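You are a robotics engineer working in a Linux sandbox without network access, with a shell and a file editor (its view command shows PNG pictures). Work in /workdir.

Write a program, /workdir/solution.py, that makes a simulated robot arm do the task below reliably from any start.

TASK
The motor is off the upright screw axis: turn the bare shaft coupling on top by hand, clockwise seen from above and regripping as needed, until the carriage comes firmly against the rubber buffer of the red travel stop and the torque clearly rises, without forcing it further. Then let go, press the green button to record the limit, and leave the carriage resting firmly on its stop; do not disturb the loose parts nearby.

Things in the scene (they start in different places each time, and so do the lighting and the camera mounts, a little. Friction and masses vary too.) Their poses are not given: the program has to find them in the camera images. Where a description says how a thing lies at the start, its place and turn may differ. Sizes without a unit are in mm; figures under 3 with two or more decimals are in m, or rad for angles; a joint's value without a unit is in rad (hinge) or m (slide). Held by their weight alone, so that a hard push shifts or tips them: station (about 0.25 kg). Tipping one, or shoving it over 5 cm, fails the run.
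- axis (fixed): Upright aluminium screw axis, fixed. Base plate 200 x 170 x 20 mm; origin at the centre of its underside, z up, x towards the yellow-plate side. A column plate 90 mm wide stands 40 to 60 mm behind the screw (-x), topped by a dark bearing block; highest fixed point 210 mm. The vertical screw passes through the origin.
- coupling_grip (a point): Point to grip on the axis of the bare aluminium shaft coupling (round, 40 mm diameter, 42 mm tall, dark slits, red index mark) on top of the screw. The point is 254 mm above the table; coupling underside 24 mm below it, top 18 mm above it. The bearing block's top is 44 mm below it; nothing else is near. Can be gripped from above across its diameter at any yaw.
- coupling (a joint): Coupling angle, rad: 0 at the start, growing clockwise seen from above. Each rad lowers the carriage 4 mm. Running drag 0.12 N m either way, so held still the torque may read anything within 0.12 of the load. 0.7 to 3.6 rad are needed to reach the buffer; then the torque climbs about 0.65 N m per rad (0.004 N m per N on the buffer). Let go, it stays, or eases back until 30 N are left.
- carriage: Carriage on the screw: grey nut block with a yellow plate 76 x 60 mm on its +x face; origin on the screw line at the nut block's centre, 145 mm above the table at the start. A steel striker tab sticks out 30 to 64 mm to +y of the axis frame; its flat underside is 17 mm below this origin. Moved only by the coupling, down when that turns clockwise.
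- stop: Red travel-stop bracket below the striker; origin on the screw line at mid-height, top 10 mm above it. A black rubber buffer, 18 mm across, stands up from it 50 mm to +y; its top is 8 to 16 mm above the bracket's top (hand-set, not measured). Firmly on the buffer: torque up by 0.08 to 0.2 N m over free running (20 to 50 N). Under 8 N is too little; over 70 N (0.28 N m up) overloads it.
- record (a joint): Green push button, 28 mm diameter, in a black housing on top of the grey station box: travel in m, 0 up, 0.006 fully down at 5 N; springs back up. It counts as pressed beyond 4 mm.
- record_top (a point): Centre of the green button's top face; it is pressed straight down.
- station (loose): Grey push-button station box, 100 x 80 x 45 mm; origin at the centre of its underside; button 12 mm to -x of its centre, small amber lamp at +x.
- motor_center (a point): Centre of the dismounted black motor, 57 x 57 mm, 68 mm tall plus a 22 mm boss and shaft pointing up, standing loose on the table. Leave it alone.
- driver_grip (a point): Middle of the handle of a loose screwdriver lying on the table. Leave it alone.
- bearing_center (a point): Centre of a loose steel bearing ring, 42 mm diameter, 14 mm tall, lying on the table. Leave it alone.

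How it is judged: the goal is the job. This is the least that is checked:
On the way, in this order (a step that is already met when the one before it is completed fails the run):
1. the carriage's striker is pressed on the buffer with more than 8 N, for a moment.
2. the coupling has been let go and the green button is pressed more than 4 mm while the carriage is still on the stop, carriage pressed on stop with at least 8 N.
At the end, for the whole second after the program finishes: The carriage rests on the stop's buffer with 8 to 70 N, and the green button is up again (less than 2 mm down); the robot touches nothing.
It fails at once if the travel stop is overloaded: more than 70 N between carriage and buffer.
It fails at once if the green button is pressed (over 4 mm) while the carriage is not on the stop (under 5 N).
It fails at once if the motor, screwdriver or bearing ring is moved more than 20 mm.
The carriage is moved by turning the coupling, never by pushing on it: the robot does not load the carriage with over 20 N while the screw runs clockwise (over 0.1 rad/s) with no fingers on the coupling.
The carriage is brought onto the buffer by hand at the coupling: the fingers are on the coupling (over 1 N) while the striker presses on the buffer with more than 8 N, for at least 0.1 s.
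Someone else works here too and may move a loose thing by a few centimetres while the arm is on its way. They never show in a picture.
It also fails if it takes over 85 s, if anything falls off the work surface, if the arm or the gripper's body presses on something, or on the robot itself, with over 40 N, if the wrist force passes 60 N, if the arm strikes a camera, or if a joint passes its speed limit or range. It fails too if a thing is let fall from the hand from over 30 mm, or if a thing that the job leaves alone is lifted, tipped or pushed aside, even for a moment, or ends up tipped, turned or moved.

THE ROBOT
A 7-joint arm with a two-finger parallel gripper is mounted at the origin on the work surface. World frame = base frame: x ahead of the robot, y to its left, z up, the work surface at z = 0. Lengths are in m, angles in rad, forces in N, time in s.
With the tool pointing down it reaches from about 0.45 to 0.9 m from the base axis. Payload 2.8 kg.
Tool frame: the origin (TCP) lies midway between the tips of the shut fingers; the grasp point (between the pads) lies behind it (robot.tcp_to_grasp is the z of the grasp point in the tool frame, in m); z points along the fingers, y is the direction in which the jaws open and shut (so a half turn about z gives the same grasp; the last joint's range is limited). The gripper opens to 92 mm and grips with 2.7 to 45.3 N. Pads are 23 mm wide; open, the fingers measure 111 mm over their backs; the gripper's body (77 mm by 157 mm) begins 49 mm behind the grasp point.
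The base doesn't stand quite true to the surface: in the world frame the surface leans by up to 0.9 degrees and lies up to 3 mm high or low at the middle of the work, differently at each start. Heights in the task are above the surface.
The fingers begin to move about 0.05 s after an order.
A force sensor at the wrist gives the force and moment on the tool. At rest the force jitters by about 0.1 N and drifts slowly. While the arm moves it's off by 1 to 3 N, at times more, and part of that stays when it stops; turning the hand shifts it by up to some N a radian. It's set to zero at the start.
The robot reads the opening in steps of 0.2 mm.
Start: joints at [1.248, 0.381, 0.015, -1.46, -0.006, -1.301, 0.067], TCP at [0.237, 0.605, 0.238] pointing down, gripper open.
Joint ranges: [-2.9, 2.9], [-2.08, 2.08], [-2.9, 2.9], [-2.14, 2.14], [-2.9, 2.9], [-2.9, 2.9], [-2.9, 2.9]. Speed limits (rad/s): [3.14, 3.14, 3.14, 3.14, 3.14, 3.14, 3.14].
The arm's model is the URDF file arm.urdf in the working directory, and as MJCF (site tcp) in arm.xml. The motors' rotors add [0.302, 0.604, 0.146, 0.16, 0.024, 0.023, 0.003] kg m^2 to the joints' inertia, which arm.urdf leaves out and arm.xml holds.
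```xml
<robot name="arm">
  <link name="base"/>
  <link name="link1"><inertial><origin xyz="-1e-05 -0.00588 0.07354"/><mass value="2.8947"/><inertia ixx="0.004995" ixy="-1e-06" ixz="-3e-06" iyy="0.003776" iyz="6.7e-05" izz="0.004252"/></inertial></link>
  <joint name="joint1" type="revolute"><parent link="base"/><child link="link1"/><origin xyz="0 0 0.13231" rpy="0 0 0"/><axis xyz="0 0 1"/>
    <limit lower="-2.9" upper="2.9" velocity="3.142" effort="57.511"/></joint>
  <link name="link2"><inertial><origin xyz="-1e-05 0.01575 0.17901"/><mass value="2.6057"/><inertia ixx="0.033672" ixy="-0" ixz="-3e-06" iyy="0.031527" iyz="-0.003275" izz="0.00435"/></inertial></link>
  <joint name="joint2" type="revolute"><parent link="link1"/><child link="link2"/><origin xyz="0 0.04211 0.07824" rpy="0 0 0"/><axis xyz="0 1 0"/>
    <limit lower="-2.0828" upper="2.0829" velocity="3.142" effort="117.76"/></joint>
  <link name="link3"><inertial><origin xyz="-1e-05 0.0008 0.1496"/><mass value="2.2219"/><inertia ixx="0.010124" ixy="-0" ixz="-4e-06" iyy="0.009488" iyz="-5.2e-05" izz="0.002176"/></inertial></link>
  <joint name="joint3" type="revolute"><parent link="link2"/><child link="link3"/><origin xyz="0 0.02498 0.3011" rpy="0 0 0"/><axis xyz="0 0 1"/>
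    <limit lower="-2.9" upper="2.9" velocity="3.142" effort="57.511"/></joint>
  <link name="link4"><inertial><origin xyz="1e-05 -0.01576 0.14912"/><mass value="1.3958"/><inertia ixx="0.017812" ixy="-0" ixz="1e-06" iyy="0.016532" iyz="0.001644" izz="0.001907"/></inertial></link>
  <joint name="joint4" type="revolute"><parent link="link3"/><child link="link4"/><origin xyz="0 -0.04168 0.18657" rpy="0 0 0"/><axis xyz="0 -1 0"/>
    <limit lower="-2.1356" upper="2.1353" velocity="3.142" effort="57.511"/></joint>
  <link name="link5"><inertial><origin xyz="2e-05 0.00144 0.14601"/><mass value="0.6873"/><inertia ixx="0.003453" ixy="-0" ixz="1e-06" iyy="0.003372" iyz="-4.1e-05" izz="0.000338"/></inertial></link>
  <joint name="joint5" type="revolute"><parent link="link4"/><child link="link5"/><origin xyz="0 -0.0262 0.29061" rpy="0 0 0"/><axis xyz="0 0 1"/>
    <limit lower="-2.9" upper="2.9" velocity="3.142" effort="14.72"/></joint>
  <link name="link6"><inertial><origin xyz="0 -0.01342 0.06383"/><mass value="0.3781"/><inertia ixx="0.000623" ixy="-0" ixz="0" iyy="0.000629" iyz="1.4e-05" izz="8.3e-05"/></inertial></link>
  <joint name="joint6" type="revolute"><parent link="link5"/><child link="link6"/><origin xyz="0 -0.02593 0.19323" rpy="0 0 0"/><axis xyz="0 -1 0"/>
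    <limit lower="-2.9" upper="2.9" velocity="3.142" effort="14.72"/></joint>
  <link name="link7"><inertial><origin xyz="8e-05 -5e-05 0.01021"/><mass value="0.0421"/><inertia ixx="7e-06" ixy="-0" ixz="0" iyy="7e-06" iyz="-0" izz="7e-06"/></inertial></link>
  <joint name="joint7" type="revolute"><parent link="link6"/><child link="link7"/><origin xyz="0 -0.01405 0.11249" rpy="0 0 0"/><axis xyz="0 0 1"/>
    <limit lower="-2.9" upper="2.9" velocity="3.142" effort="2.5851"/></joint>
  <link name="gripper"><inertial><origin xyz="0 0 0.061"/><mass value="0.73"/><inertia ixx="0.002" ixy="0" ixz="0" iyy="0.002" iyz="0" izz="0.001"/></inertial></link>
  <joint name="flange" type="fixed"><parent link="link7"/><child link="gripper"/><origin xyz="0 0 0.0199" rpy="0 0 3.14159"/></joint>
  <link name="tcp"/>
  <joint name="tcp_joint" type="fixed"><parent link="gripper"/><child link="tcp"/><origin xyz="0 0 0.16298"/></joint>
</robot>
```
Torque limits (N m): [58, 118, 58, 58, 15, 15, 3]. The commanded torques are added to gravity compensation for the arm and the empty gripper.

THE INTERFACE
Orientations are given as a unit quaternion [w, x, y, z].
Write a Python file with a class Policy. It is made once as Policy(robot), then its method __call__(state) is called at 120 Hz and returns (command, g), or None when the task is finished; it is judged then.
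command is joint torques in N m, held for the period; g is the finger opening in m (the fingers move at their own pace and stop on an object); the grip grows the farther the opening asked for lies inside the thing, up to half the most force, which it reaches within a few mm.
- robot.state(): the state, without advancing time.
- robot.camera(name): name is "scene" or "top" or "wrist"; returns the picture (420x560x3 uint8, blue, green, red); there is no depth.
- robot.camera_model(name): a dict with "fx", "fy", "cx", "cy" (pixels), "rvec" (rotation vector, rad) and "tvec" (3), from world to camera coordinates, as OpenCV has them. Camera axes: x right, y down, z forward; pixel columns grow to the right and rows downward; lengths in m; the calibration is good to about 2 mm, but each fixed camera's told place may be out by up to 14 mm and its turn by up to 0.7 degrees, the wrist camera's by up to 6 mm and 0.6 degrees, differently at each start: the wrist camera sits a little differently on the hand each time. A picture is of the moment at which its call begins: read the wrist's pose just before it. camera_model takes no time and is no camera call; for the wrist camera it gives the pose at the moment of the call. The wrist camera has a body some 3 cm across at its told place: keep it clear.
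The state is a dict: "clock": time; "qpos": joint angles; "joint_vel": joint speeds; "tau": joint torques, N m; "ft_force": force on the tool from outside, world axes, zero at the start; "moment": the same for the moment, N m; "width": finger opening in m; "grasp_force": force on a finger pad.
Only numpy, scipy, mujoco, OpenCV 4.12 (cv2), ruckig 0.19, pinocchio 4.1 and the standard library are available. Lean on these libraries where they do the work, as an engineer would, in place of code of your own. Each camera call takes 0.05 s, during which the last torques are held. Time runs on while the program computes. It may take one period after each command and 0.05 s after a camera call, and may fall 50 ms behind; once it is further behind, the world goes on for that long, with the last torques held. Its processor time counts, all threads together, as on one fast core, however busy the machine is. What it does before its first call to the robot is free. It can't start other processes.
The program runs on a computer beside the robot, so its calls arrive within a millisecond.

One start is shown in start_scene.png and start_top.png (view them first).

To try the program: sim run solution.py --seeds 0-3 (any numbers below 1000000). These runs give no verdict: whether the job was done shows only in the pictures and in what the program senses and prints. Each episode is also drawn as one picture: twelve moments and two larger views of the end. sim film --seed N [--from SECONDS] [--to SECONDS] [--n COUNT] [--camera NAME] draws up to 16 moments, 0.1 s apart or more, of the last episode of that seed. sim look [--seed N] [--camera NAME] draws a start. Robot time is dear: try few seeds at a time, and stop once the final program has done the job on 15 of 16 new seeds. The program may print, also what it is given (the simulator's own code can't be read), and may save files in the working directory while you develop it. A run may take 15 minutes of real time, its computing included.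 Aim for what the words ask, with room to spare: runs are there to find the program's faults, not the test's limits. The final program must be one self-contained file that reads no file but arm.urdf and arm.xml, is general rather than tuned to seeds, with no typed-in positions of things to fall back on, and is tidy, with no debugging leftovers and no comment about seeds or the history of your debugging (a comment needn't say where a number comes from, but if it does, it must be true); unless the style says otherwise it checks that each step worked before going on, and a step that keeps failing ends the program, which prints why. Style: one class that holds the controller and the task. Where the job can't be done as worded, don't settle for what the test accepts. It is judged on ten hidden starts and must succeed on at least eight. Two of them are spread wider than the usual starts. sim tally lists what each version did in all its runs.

View /workdir/start_scene.png

View /workdir/start_top.png

```bash
cd /workdir; ls -la; cat arm.xml; sim --help; nproc
```

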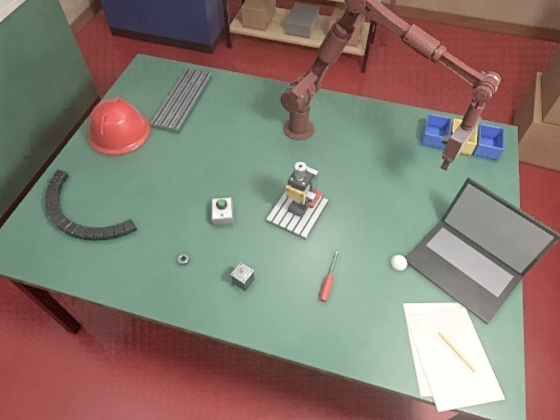

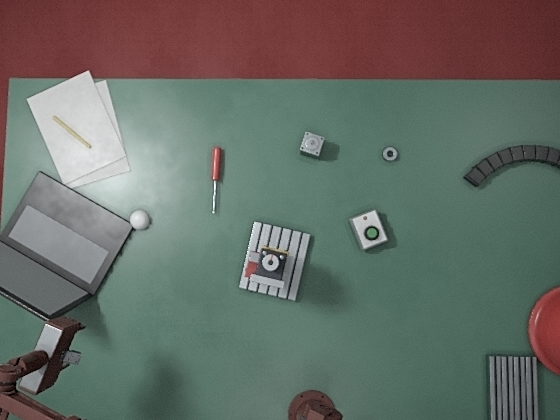

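```text
total 628
drwxr-xr-x  3 agent agent   4096 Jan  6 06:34 .
drwxr-xr-x 23 root  root    4096 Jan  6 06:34 ..
-rw-r--r--  1 agent agent   3458 Jan  1  1970 arm.urdf
-rw-r--r--  1 agent agent   2398 Jan  1  1970 arm.xml
drwxr-xr-x  2 agent agent   4096 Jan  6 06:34 pics
-rw-r--r--  1 agent agent 312724 Jan  1  1970 start_scene.png
-rw-r--r--  1 agent agent 305429 Jan  1  1970 start_top.png
<mujoco model="arm">
  <compiler angle="radian" eulerseq="XYZ"/>
  <worldbody>
    <body name="link1" pos="0 0 0.13231" euler="0 0 0">
      <joint name="joint1" axis="0 0 1" range="-2.9 2.9" armature="0.302"/>
      <inertial pos="-1e-05 -0.00588 0.07354" mass="2.8947" fullinertia="0.004995 0.003776 0.004252 -1e-06 -3e-06 6.7e-05"/>
      <body name="link2" pos="0 0.04211 0.07824" euler="0 0 0">
        <joint name="joint2" axis="0 1 0" range="-2.0828 2.0829" armature="0.604"/>
        <inertial pos="-1e-05 0.01575 0.17901" mass="2.6057" fullinertia="0.033672 0.031527 0.00435 -0 -3e-06 -0.003275"/>
        <body name="link3" pos="0 0.02498 0.3011" euler="0 0 0">
          <joint name="joint3" axis="0 0 1" range="-2.9 2.9" armature="0.146"/>
          <inertial pos="-1e-05 0.0008 0.1496" mass="2.2219" fullinertia="0.010124 0.009488 0.002176 -0 -4e-06 -5.2e-05"/>
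          <body name="link4" pos="0 -0.04168 0.18657" euler="0 0 0">
            <joint name="joint4" axis="0 -1 0" range="-2.1356 2.1353" armature="0.16"/>
            <inertial pos="1e-05 -0.01576 0.14912" mass="1.3958" fullinertia="0.017812 0.016532 0.001907 -0 1e-06 0.001644"/>
            <body name="link5" pos="0 -0.0262 0.29061" euler="0 0 0">
              <joint name="joint5" axis="0 0 1" range="-2.9 2.9" armature="0.024"/>
              <inertial pos="2e-05 0.00144 0.14601" mass="0.6873" fullinertia="0.003453 0.003372 0.000338 -0 1e-06 -4.1e-05"/>
              <body name="link6" pos="0 -0.02593 0.19323" euler="0 0 0">
                <joint name="joint6" axis="0 -1 0" range="-2.9 2.9" armature="0.0235"/>
                <inertial pos="0 -0.01342 0.06383" mass="0.3781" fullinertia="0.000623 0.000629 8.3e-05 -0 0 1.4e-05"/>
                <body name="link7" pos="0 -0.01405 0.11249" euler="0 0 0">
                  <joint name="joint7" axis="0 0 1" range="-2.9 2.9" armature="0.00266"/>
                  <inertial pos="8e-05 -5e-05 0.01021" mass="0.0421" fullinertia="7e-06 7e-06 7e-06 -0 0 -0"/>
                  <body name="gripper" pos="0 0 0.0199" euler="0 0 3.14159">
                    <inertial pos="0 0 0.061" mass="0.73" diaginertia="0.002 0.002 0.001"/>
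                    <site name="tcp" pos="0 0 0.16298"/>
                  </body>
                </body>
              </body>
            </body>
          </body>
        </body>
      </body>
    </body>
  </worldbody>
</mujoco>usage: sim [-h] {run,look,film,tally} ...

positional arguments:
  {run,look,film,tally}

options:
  -h, --help            show this help message and exit
4
```

```bash
cd /workdir; sim run --help; sim look --help; sim film --help; for s in 1 2 3 4 5 6; do sim look --seed $s; done; sim look --seed 1 --camera wrist; ls pics
```

```text
usage: sim run [-h] [--seeds SEEDS] [--film] program

positional arguments:
  program

options:
  -h, --help     show this help message and exit
  --seeds SEEDS
  --film
usage: sim look [-h] [--seed SEED] [--camera CAMERA]

options:
  -h, --help       show this help message and exit
  --seed SEED
  --camera CAMERA
usage: sim film [-h] [--seed SEED] [--from START] [--to STOP] [--n N]
                [--camera CAMERA]

options:
  -h, --help       show this help message and exit
  --seed SEED
  --from START
  --to STOP
  --n N
  --camera CAMERA
picture: /workdir/pics/look_1.png
picture: /workdir/pics/look_2.png
picture: /workdir/pics/look_3.png
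picture: /workdir/pics/look_4.png
picture: /workdir/pics/look_5.png
picture: /workdir/pics/look_6.png
picture: /workdir/pics/look_7.png
look_1.png
look_2.png
look_3.png
look_4.png
look_5.png
look_6.png
look_7.png
```

```bash
cd /workdir; python3 -c "
import cv2,numpy as np
ims=[cv2.imread(f'pics/look_{i}.png') for i in range(1,8)]
print([i.shape for i in ims])
"
```

View /workdir/pics/look_1.png

View /workdir/pics/look_7.png

```text
[(420, 560, 3), (420, 560, 3), (420, 560, 3), (420, 560, 3), (420, 560, 3), (420, 560, 3), (420, 560, 3)]
```

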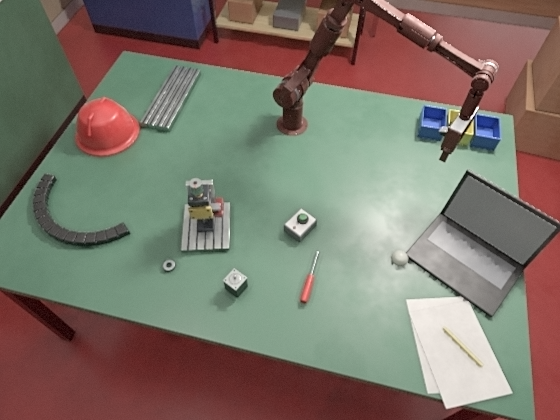

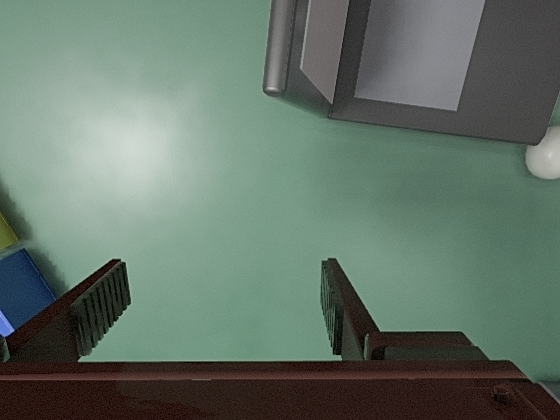

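```bash
cd /workdir; for s in 1 2 3 4 5 6 7 8 9; do sim look --seed $s --camera top; done; python3 -c "
import cv2,numpy as np
ims=[cv2.imread(f'pics/look_{i}.png') for i in range(8,17)]
cv2.imwrite('m.png',np.vstack([np.hstack(ims[i:i+3]) for i in (0,3,6)]))
ims=[cv2.imread(f'pics/look_{i}.png') for i in range(1,7)]
cv2.imwrite('m2.png',np.vstack([np.hstack(ims[i:i+3]) for i in (0,3)]))
"
mkdir -p dev; cat > dev/probe.py <<'E'
import numpy as np, cv2, os
class Policy:
    def __init__(s, robot):
        s.r=robot
        print([a for a in dir(robot) if not a.startswith('_')], robot.tcp_to_grasp, os.getcwd())
        print(robot.state())
        for n in ('scene','top','wrist'):
            m=robot.camera_model(n); print(n,m)
            R=cv2.Rodrigues(np.array(m['rvec'],float))[0]; print(R, -R.T@np.array(m['tvec']))
        import mujoco
        M=mujoco.MjModel.from_xml_path('arm.xml'); d=mujoco.MjData(M); d.qpos[:]=robot.state()['qpos']; mujoco.mj_forward(M,d)
        Rt=d.site_xmat[0].reshape(3,3); print(d.site_xpos,Rt)
        print('cam in tool', Rt.T@(-R.T@np.array(m['tvec'])-d.site_xpos[0]), Rt.T@R.T)
    def __call__(s,st): return None
E
sim run dev/probe.py --seeds 1
```

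View /workdir/m.png

View /workdir/m2.png

```text
picture: /workdir/pics/look_8.png
picture: /workdir/pics/look_9.png
picture: /workdir/pics/look_10.png
picture: /workdir/pics/look_11.png
picture: /workdir/pics/look_12.png
picture: /workdir/pics/look_13.png
picture: /workdir/pics/look_14.png
picture: /workdir/pics/look_15.png
picture: /workdir/pics/look_16.png
seed 1: ran (1.39 s, 0.09 s of it while the program computed)
  peaks (forces smoothed over 0.04 s; joint_speed as a share of its limit): {'wrist_N': 0.49, 'joint_speed': 0.02}
  printed:
    ['MotionError', 'camera', 'camera_model', 'state', 'tcp_to_grasp'] -0.0115 /workdir
    {'clock': 0.0, 'qpos': array([ 1.24982187,  0.38366223,  0.01763645, -1.46250531, -0.00322146,
           -1.29829398,  0.06836235]), 'joint_vel': array([-1.94951861e-03, -9.98840331e-05,  2.44377982e-03,  1.87895608e-03,
            1.35322169e-03,  1.77799181e-03,  9.96371384e-04]), 'tau': array([-3.89783292e-01, -2.08485815e+01, -1.16042322e+00,  9.78742668e+00,
           -5.05794609e-01,  5.07214693e-04,  2.03329504e-02]), 'ft_force': array([0., 0., 0.]), 'moment': array([ 0.00326163, -0.00746247,  0.00220785]), 'grasp_force': 0.0, 'width': 0.091647}
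    scene {'fx': 434.90770290406203, 'fy': 434.90770290406203, 'cx': 279.2441154902542, 'cy': 211.87868499708898, 'rvec': array([ 1.64742495,  2.12180512, -0.65229572]), 'tvec': array([ 0.05426794, -0.39675777,  1.91703339])}
    [[-0.24432551  0.96962645  0.01138363]
     [ 0.79577867  0.20720015 -0.56903814]
     [-0.55411312 -0.12997168 -0.82223233]] [1.39124377 0.27874869 1.34985877]
    top {'fx': 504.6882630103072, 'fy': 504.6882630103072, 'cx': 282.78098187773503, 'cy': 208.75821332786828, 'rvec': array([ 2.14815034, -2.1921594 ,  0.09435234]), 'tvec': array([0.10004407, 0.5862544 , 1.45568914])}
    [[-0.01991852 -0.99977232 -0.00765204]
     [-0.99541751  0.02054655 -0.09339068]
     [ 0.09352664  0.00575677 -0.99560013]] [0.44941491 0.07959572 1.50480054]
    wrist {'fx': 326.1506430760739, 'fy': 326.1506430760739, 'cx': 276.36056704166805, 'cy': 212.74062506149596, 'rvec': array([-2.81876385,  0.529142  ,  0.08016841]), 'tvec': array([-0.01910854,  0.58818778,  0.56244789])}
    [[ 0.93169577 -0.36321461 -0.00425831]
     [-0.34817555 -0.8963368   0.27450708]
     [-0.10352187 -0.25427445 -0.96157565]] [0.2808216  0.66328998 0.37929311]
    [[0.23423422 0.6061017  0.23529334]] [[ 0.36330768  0.93165972 -0.00420672]
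     [ 0.9316643  -0.36331673 -0.00160879]
     [-0.00302721 -0.00333476 -0.99998986]]
    cam in tool [ 0.06976991  0.02214592 -0.1442863 ] [[ 1.11035789e-04 -9.62410833e-01 -2.71597821e-01]
     [ 9.99999568e-01  3.57608271e-04 -8.58365992e-04]
     [ 9.23226356e-04 -2.71597608e-01  9.62410457e-01]]
1 run
```

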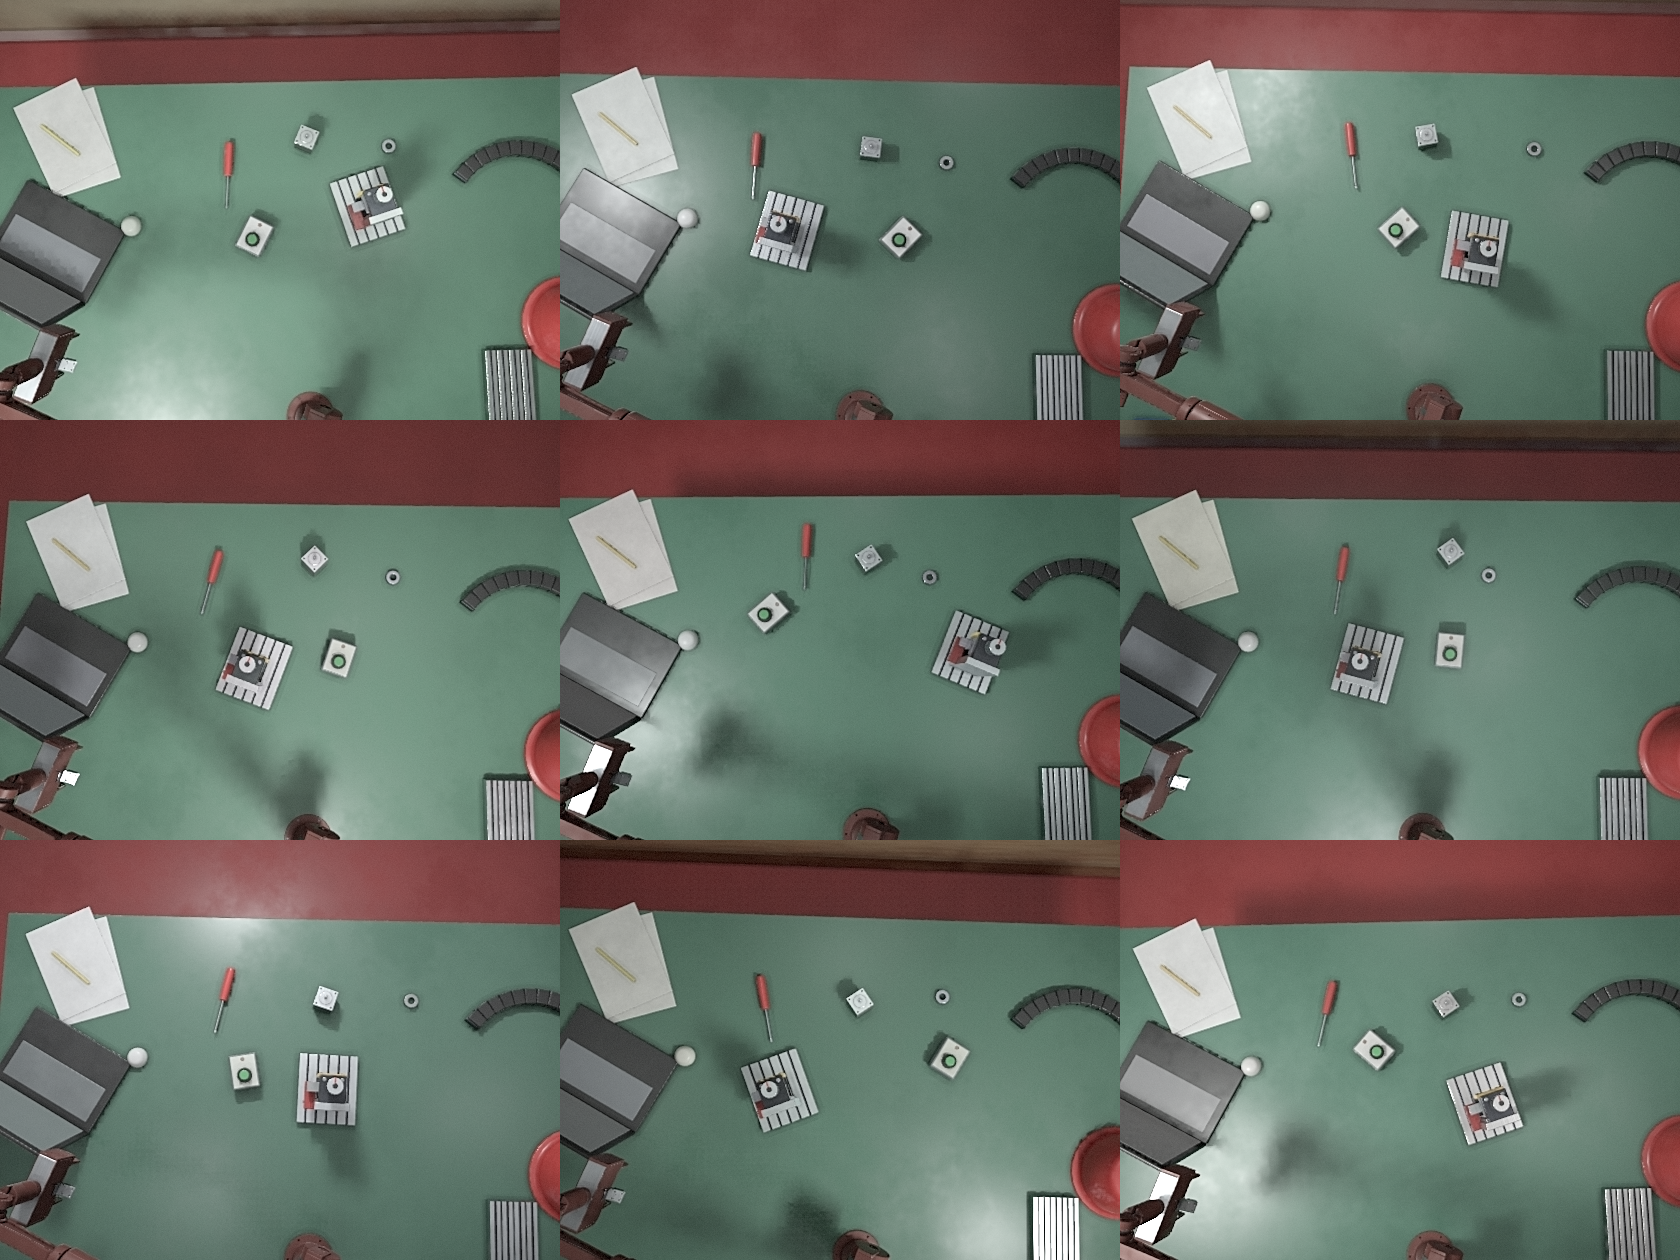

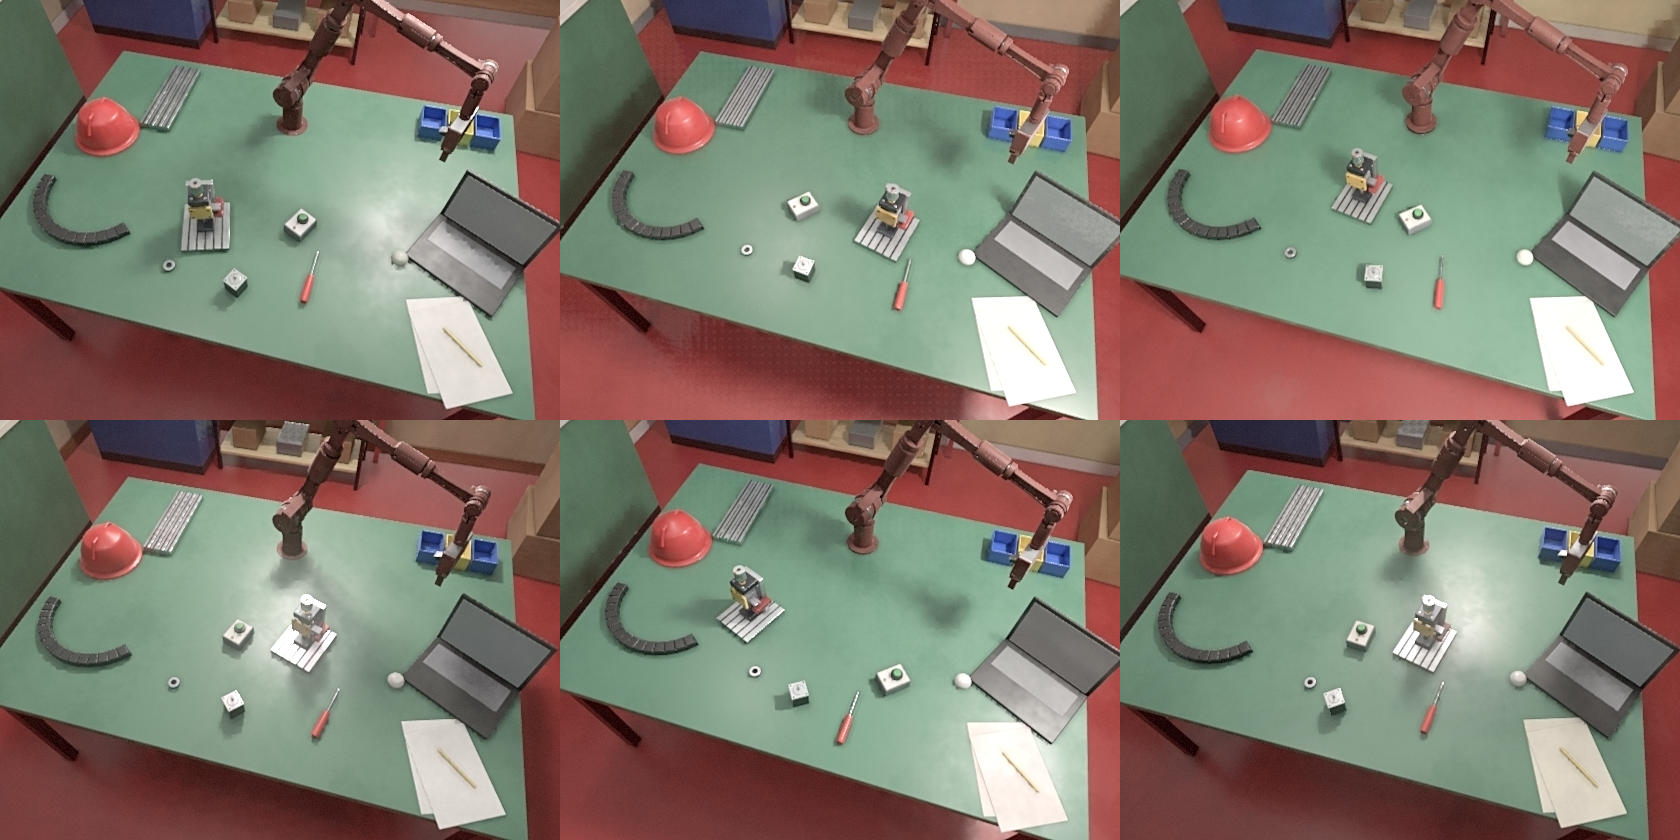

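```bash
cd /workdir; python3 -c "
import cv2,numpy as np
c=[(384,194),(224,224),(367,248),(247,244),(437,226),(240,241),(335,246),(208,249),(381,263)]
b=[(252,239),(339,240),(275,230),(338,241),(205,194),(330,233),(244,234),(387,216),(256,212)]
ims=[cv2.imread(f'pics/look_{i}.png') for i in range(8,17)]
cr=lambda im,p,r,k:cv2.resize(im[p[1]-r:p[1]+r,p[0]-r:p[0]+r],None,fx=k,fy=k,interpolation=cv2.INTER_CUBIC)
t=[cr(i,p,30,5) for i,p in zip(ims,c)]+[cr(i,p,30,5) for i,p in zip(ims,b)]
cv2.imwrite('m.png',np.vstack([np.hstack(t[i:i+6]) for i in (0,6,12)]))
"
```

View /workdir/m.png

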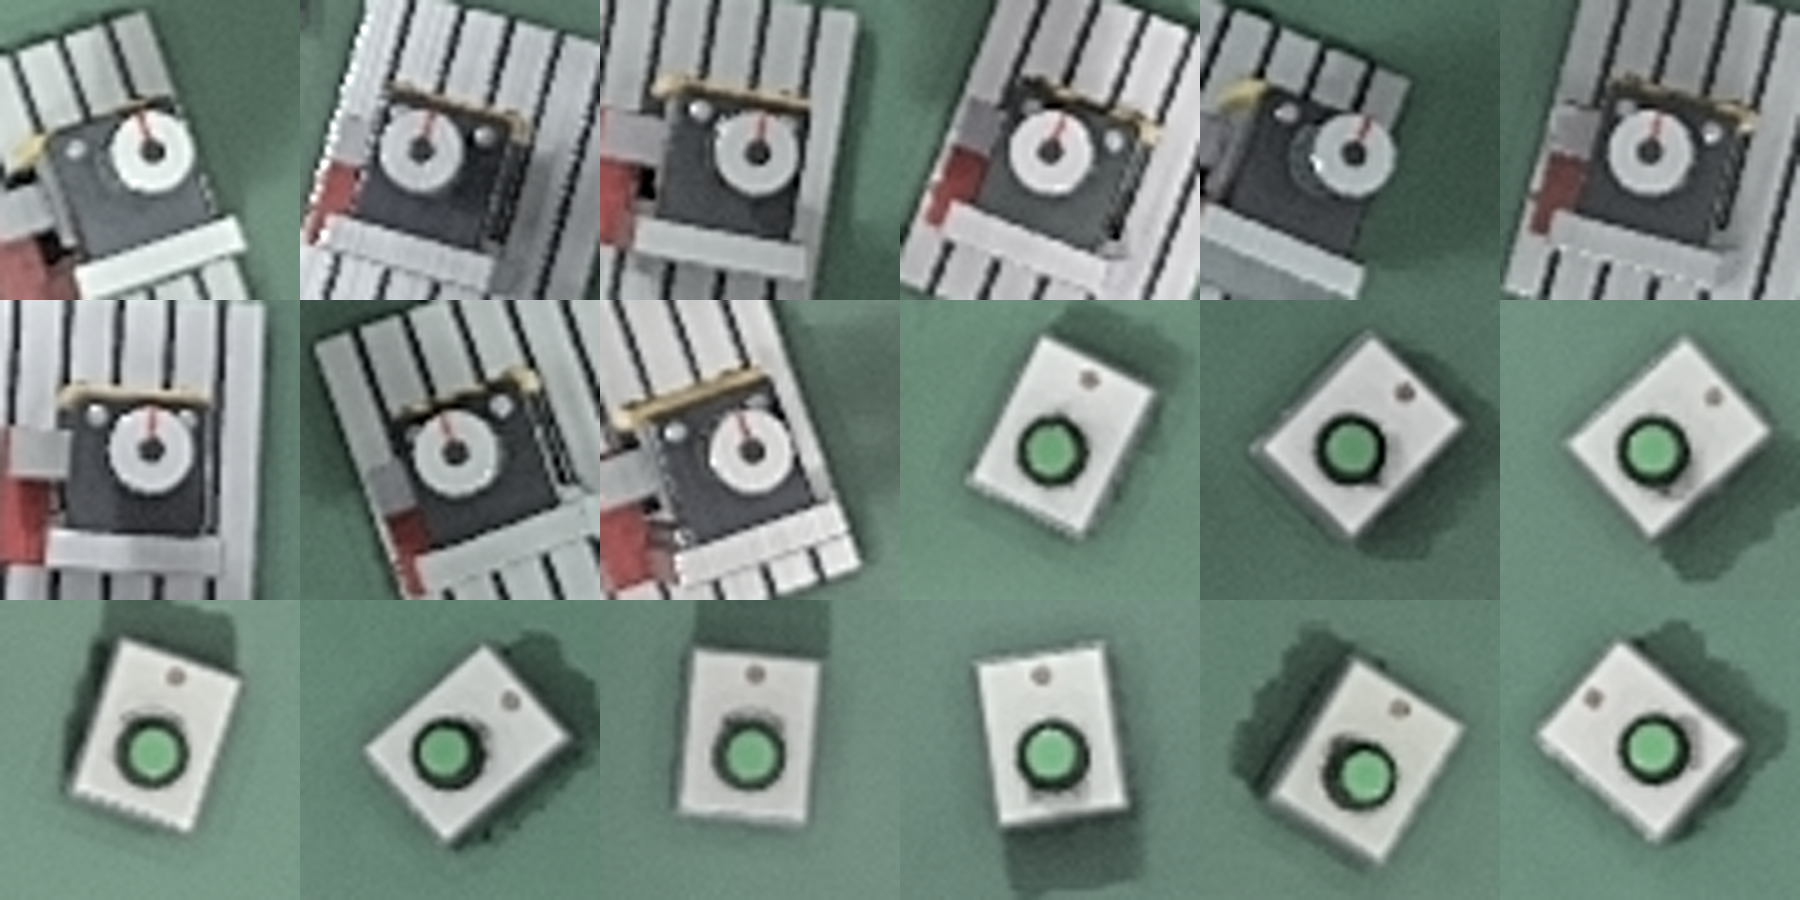

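```bash
cd /workdir; cat > solution.py <<'E'
"""Turn the screw axis by hand onto its travel stop, then press the record button."""
from collections import deque

import cv2
import mujoco
import numpy as np
from ruckig import ControlInterface, InputParameter, OutputParameter, Result, Ruckig
from scipy.spatial.transform import Rotation

DT = 1 / 120
OPEN, SHUT = 0.092, 0.0
TRAVEL_Z = 0.36
COUPLING_GRIP_Z = 0.254
COUPLING = dict(name="coupling", z=0.272, radius=0.020,
                rings=[(0.0062, (60, 60, 60)), (0.020, (210, 210, 210)), (0.025, (100, 100, 100))])
BUTTON = dict(name="button", z=0.066, radius=0.014,
              rings=[(0.014, (120, 175, 105)), (0.020, (35, 35, 35)), (0.030, (195, 195, 195))])
FAST = (0.35, 1.5)


class StepFailed(Exception):
    pass


class Policy:
    def __init__(self, robot):
        cv2.setNumThreads(1)
        self.model = mujoco.MjModel.from_xml_path("arm.xml")
        self.model.opt.gravity[:] = 0
        self.data = mujoco.MjData(self.model)
        self.robot = robot
        self.state = robot.state()
        self.q_ref = np.array(self.state["qpos"])
        self.qd_ref = np.zeros(7)
        self.integral = np.zeros(7)
        self.integrate = np.ones(7)
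        self.grip = OPEN
        self.forces = deque(maxlen=10)
        self.twists = deque(maxlen=10)
        self.otg, self.plan, self.step = Ruckig(4, DT), InputParameter(4), OutputParameter(4)
        p, R = self.fk(self.q_ref)
        self.plan.current_position = self.plan.target_position = [*p, np.arctan2(R[1, 0], R[0, 0])]
        self.aim(self.pose, FAST)
        self.arrived = False
        self.task = self.run()

    def __call__(self, state):
        self.state = state
        self.tcp, self.tool = self.fk(state["qpos"])
        self.forces.append(np.array(state["ft_force"]))
        self.twists.append(-np.dot(state["moment"], self.tool[:, 2]))
        try:
            next(self.task)
        except StopIteration:
            return None
        return self.torque(), self.grip

    def fk(self, q):
        self.data.qpos[:] = q
        mujoco.mj_kinematics(self.model, self.data)
        return self.data.site_xpos[0].copy(), self.data.site_xmat[0].reshape(3, 3).copy()

    def jacobian(self):
        J = np.zeros((6, 7))
        mujoco.mj_comPos(self.model, self.data)
        mujoco.mj_jacSite(self.model, self.data, J[:3], J[3:], 0)
        return J

    def ik(self, pose, q):
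        goal = Rotation.from_euler("xz", [np.pi, pose[3]]).as_matrix()
        for _ in range(2):
            p, R = self.fk(q)
            error = np.r_[pose[:3] - p, cv2.Rodrigues(goal @ R.T)[0].ravel()]
            free = [0, 1, 3, 4, 5, 6]
            J = self.jacobian()[:, free]
            q = q.copy()
            q[free] += np.linalg.solve(J.T @ J + 1e-6 * np.eye(6), J.T @ error)
        return q

    def torque(self):
        self.arrived = self.otg.update(self.plan, self.step) == Result.Finished
        self.step.pass_to_input(self.plan)
        self.q_ref = self.ik(self.pose, self.q_ref)
        self.fk(self.q_ref)
        inv = np.linalg.inv(self.jacobian()[:, [0, 1, 3, 4, 5, 6]])
        v = self.plan.current_velocity
        qd_ref = np.insert(inv @ [*v[:3], 0, 0, v[3]], 2, 0)
        qdd_ref, self.qd_ref = (qd_ref - self.qd_ref) / DT, qd_ref
        q, qd = self.state["qpos"], self.state["joint_vel"]
        e = self.q_ref - q
        d = self.data
        d.qpos[:], d.qvel[:] = q, qd
        mujoco.mj_forward(self.model, d)
        M = np.zeros((7, 7))
        mujoco.mj_fullM(self.model, M, d.qM)
        spring = M @ (600 * e) + np.array([0, 0, 0, 0, 10, 10, 3]) * e
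        self.integral += self.integrate * 5 * spring * DT
        lim = np.array([6, 8, 5, 5, 2, 2, 0.8])
        self.integral = np.clip(self.integral, -lim, lim)
        tau = spring + M @ (qdd_ref + 42 * (qd_ref - qd)) + d.qfrc_bias + self.integral
        lim = np.array([58, 118, 58, 58, 15, 15, 3]) * 0.8
        return np.clip(tau, -lim, lim)

    @property
    def pose(self):
        return np.array(self.plan.current_position)

    def aim(self, pose, speed):
        limit = np.array([speed[0]] * 3 + [speed[1]])
        self.plan.control_interface = ControlInterface.Position
        self.plan.target_position = list(pose)
        self.plan.max_velocity = list(limit)
        self.plan.max_acceleration = [0.8] * 3 + [4]
        self.plan.max_jerk = [5] * 3 + [30]
        self.arrived = False

    def move(self, pose, speed=FAST):
        self.aim(pose, speed)
        while not self.arrived:
            yield

    def halt(self):
        self.plan.control_interface = ControlInterface.Velocity
        self.arrived = False
        while not self.arrived:
            yield
        self.aim(self.pose, FAST)

    def wait(self, seconds):
        end = self.state["clock"] + seconds
        while self.state["clock"] < end:
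            yield

    def snapshot(self, camera):
        m = self.robot.camera_model(camera)
        image = self.robot.camera(camera)
        K = np.array([[m["fx"], 0, m["cx"]], [0, m["fy"], m["cy"]], [0, 0, 1]])
        return image, K @ np.c_[cv2.Rodrigues(np.array(m["rvec"], float))[0], m["tvec"]]

    @staticmethod
    def match(view, target, centre, half, pitch):
        image, P = view
        origin = np.array(centre) - half
        H = P @ np.array([[pitch, 0, origin[0]], [0, pitch, origin[1]], [0, 0, target["z"]], [0, 0, 1]])
        size = tuple(int(2 * h / pitch) for h in half)
        plan = cv2.warpPerspective(image, H, size, flags=cv2.INTER_LINEAR | cv2.WARP_INVERSE_MAP)
        n = int(target["rings"][-1][0] / pitch)
        r = np.hypot(*np.mgrid[-n:n + 1, -n:n + 1]) * pitch
        t = np.zeros((*r.shape, 3), np.float32) + target["rings"][-1][1]
        for radius, colour in target["rings"][-2::-1]:
            t += np.clip((radius - r) / pitch + 0.5, 0, 1)[..., None] * (colour - t)
        score = cv2.matchTemplate(plan, t.astype(np.uint8), cv2.TM_CCOEFF_NORMED)
        _, best, _, at = cv2.minMaxLoc(score)
        return origin + (np.array(at) + n) * pitch, best

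    def run(self):
        view = self.snapshot("top")
        yield
        c, s = self.match(view, COUPLING, (0.62, 0), np.array([0.3, 0.5]), 0.002)
        yield
        b, s2 = self.match(view, BUTTON, (0.62, 0), np.array([0.3, 0.5]), 0.002)
        print(c, s, b, s2)
        yield
        self.snapshot("scene")
        yield from self.move([*self.pose[:2], TRAVEL_Z, self.pose[3]])
        az = np.arctan2(c[1], c[0])
        est = []
        for yaw in (az + 2.4 - np.pi, az + 2.4):
            yield from self.move([*c, 0.335, yaw])
            yield from self.wait(0.5)
            est.append(self.match(self.snapshot("wrist"), COUPLING, c, np.array([0.07, 0.07]), 0.0007)[0])
            yield
        print(est)
        c = np.mean(est, 0)
        bias = self.tool[:2, :2].T @ (c - est[1])
        yield from self.move([*c, 0.30, yaw])
        yield from self.move([*c, COUPLING_GRIP_Z + self.robot.tcp_to_grasp, yaw], (0.06, 1))
        yield from self.wait(0.4)
        self.snapshot("wrist")
        yield
        self.integrate[:6] = 0
        self.grip = 0.025
        yield from self.wait(1.5)
        t0 = np.mean(self.twists)
        self.aim([*self.pose[:3], yaw - 4.5], (0.05, 0.3))
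        base = []
        while not self.arrived:
            yield
            a = yaw - self.pose[3]
            if 0.25 < a < 0.55:
                base.append(self.twists[-1])
            elif a >= 0.55 and np.mean(self.twists) - np.mean(base) > 0.13:
                break
            if abs(np.mean(self.twists) - t0) > 0.33:
                break
        yield from self.halt()
        print(a, t0, np.mean(base), np.mean(self.twists))
        yield from self.wait(0.5)
        self.snapshot("wrist")
        yield
        self.grip = OPEN
        yield from self.wait(1)
        self.integrate[:] = 1
        self.snapshot("wrist")
        yield
        yield from self.move([*c, 0.335, self.pose[3]], (0.1, 1))
        az = np.arctan2(b[1], b[0])
        yaw = az + np.clip((np.arctan2(*(b - c)[::-1]) - az + np.pi) % (2 * np.pi) - np.pi, -2.4, 2.4)
        yield from self.move([*b, 0.335, yaw])
        for z in (0.25, 0.13, 0.10):
            yield from self.move([*b, z, yaw])
            yield from self.wait(0.4)
            b, s = self.match(self.snapshot("wrist"), BUTTON, b, np.array([0.09, 0.09]), 0.001)
            b = b + self.tool[:2, :2] @ bias
            print(b, s)
            yield
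        self.grip = SHUT
        yield from self.move([*b, z, yaw])
        yield from self.wait(1)
        self.snapshot("wrist")
        yield from self.wait(0.2)
        f0 = np.mean(self.forces, 0)
        self.aim([*b, 0.04, yaw], (0.012, 1))
        while not self.arrived and np.mean(self.forces, 0)[2] - f0[2] < 9:
            yield
        yield from self.halt()
        yield from self.wait(0.3)
        self.snapshot("wrist")
        yield
        yield from self.move([*b, 0.14, yaw], (0.1, 1))
        yield from self.wait(0.3)
        self.snapshot("wrist")
E
cat > dev/wrap.py <<'E'

import pickle, time as _t
_Base = Policy
class Policy(_Base):
    def __init__(self, robot):
        self.log=[]; self.pics=[]
        super().__init__(robot)
    def snapshot(self, camera):
        v=super().snapshot(camera); self.pics.append((camera,self.state['clock'],v,np.array(self.state['qpos']))); return v
    def __call__(self, st):
        out=super().__call__(st)
        self.log.append(np.r_[st['clock'],st['qpos'],self.q_ref,st['ft_force'],st['moment'],st['width'],st['grasp_force'],self.tcp,self.pose,st['tau'],st['joint_vel'],self.twists[-1]])
        if out is None:
            n='dev/log_%d.pkl'%(abs(int(self.pics[0][2][1][0,3]*1000))%1000000); print(n)
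            pickle.dump((np.array(self.log),self.pics),open(n,'wb'))
        return out
E
cat > dev/run.sh <<'E'
cd /workdir; cat solution.py dev/wrap.py > dev/logged.py; sim run dev/logged.py --seeds $1
E
python3 -c "import matplotlib, mujoco; print(mujoco.__version__)"; python3 -c "import mujoco; print(mujoco.__version__, mujoco.mj_fullM.__doc__)"
cat > dev/dry.py <<'E'
import sys; sys.path.insert(0,'.')
import numpy as np, mujoco, cv2, solution as S
m=mujoco.MjModel.from_xml_path('arm.xml'); m.opt.gravity[:]=0; m.opt.timestep=1/600; d=mujoco.MjData(m)
d.qpos[:]=[1.248, 0.381, 0.015, -1.46, -0.006, -1.301, 0.067]
class R:
    tcp_to_grasp=-0.0115
    def state(s): return dict(clock=d.time,qpos=d.qpos.copy(),joint_vel=d.qvel.copy(),ft_force=np.zeros(3),moment=np.zeros(3),width=.09,grasp_force=0)
    def camera(s,n): return cv2.imread('pics/look_8.png')
    def camera_model(s,n): return {'fx': 504.688, 'fy': 504.688, 'cx': 282.78, 'cy': 208.758, 'rvec': [ 2.14815034, -2.1921594 ,  0.09435234], 'tvec': [0.10004407, 0.5862544 , 1.45568914]}
r=R(); p=S.Policy(r); last=np.zeros(7); mx=0;mv=0
while (o:=p(r.state())) is not None:
    d.qfrc_applied[:]=last; last=o[0]
    for _ in range(5): mujoco.mj_step(m,d)
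    mx=np.maximum(mx,abs(p.q_ref-d.qpos)); mv=np.maximum(mv,abs(d.qvel))
print(d.time,mx,mv)
E
python3 dev/dry.py
```

```text
3.10.0 mj_fullM(m: mujoco._structs.MjModel, d: mujoco._structs.MjData, dst: typing.Annotated[numpy.typing.NDArray[numpy.float64], "[m, n]", "flags.writeable", "flags.c_contiguous"]) -> None

Convert sparse inertia matrix into full (i.e. dense) matrix.

Traceback (most recent call last):
  File "<string>", line 1, in <module>
    import matplotlib, mujoco; print(mujoco.__version__)
    ^^^^^^^^^^^^^^^^^^^^^^^^^
ModuleNotFoundError: No module named 'matplotlib'
Traceback (most recent call last):
  File "/workdir/dev/dry.py", line 11, in <module>
    while (o:=p(r.state())) is not None:
              ~^^^^^^^^^^^
  File "/workdir/solution.py", line 56, in __call__
    return self.torque(), self.grip
           ~~~~~~~~~~~^^
  File "/workdir/solution.py", line 95, in torque
    mujoco.mj_fullM(self.model, M, d.qM)
    ~~~~~~~~~~~~~~~^^^^^^^^^^^^^^^^^^^^^
TypeError: mj_fullM(): incompatible function arguments. The following argument types are supported:
    1. (m: mujoco._structs.MjModel, d: mujoco._structs.MjData, dst: typing.Annotated[numpy.typing.NDArray[numpy.float64], "[m, n]", "flags.writeable", "flags.c_contiguous"]) -> None

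Invoked with: <mujoco._structs.MjModel object at 0x7f5fcb72bd30>, array([[0., 0., 0., 0., 0., 0., 0.],
       [0., 0., 0., 0., 0., 0., 0.],
       [0., 0., 0., 0., 0., 0., 0.],
       [0., 0., 0., 0., 0., 0., 0.],
       [0., 0., 0., 0., 0., 0., 0.],
       [0., 0., 0., 0., 0., 0., 0.],
       [0., 0., 0., 0., 0., 0., 0.]]), array([ 1.31611417e+00,  2.43961052e+00, -9.34303512e-02,  6.82685128e-01,
        1.06842696e-01,  6.75176055e-01,  6.87227993e-01,  6.82827193e-03,
       -5.09017505e-01,  1.02746656e-02,  5.60620507e-02, -2.40025048e-02,
        9.06820163e-02,  2.56455440e-02,  1.05640092e-01,  5.56120843e-02,
       -1.81619414e-03,  5.40545214e-02,  1.73933650e-02,  2.30251026e-02,
        7.44147451e-03,  3.66700037e-03, -2.30036719e-07,  2.68835038e-04,
        5.34117914e-06, -9.33273867e-04, -5.98642363e-07, -1.00481148e-03])
```

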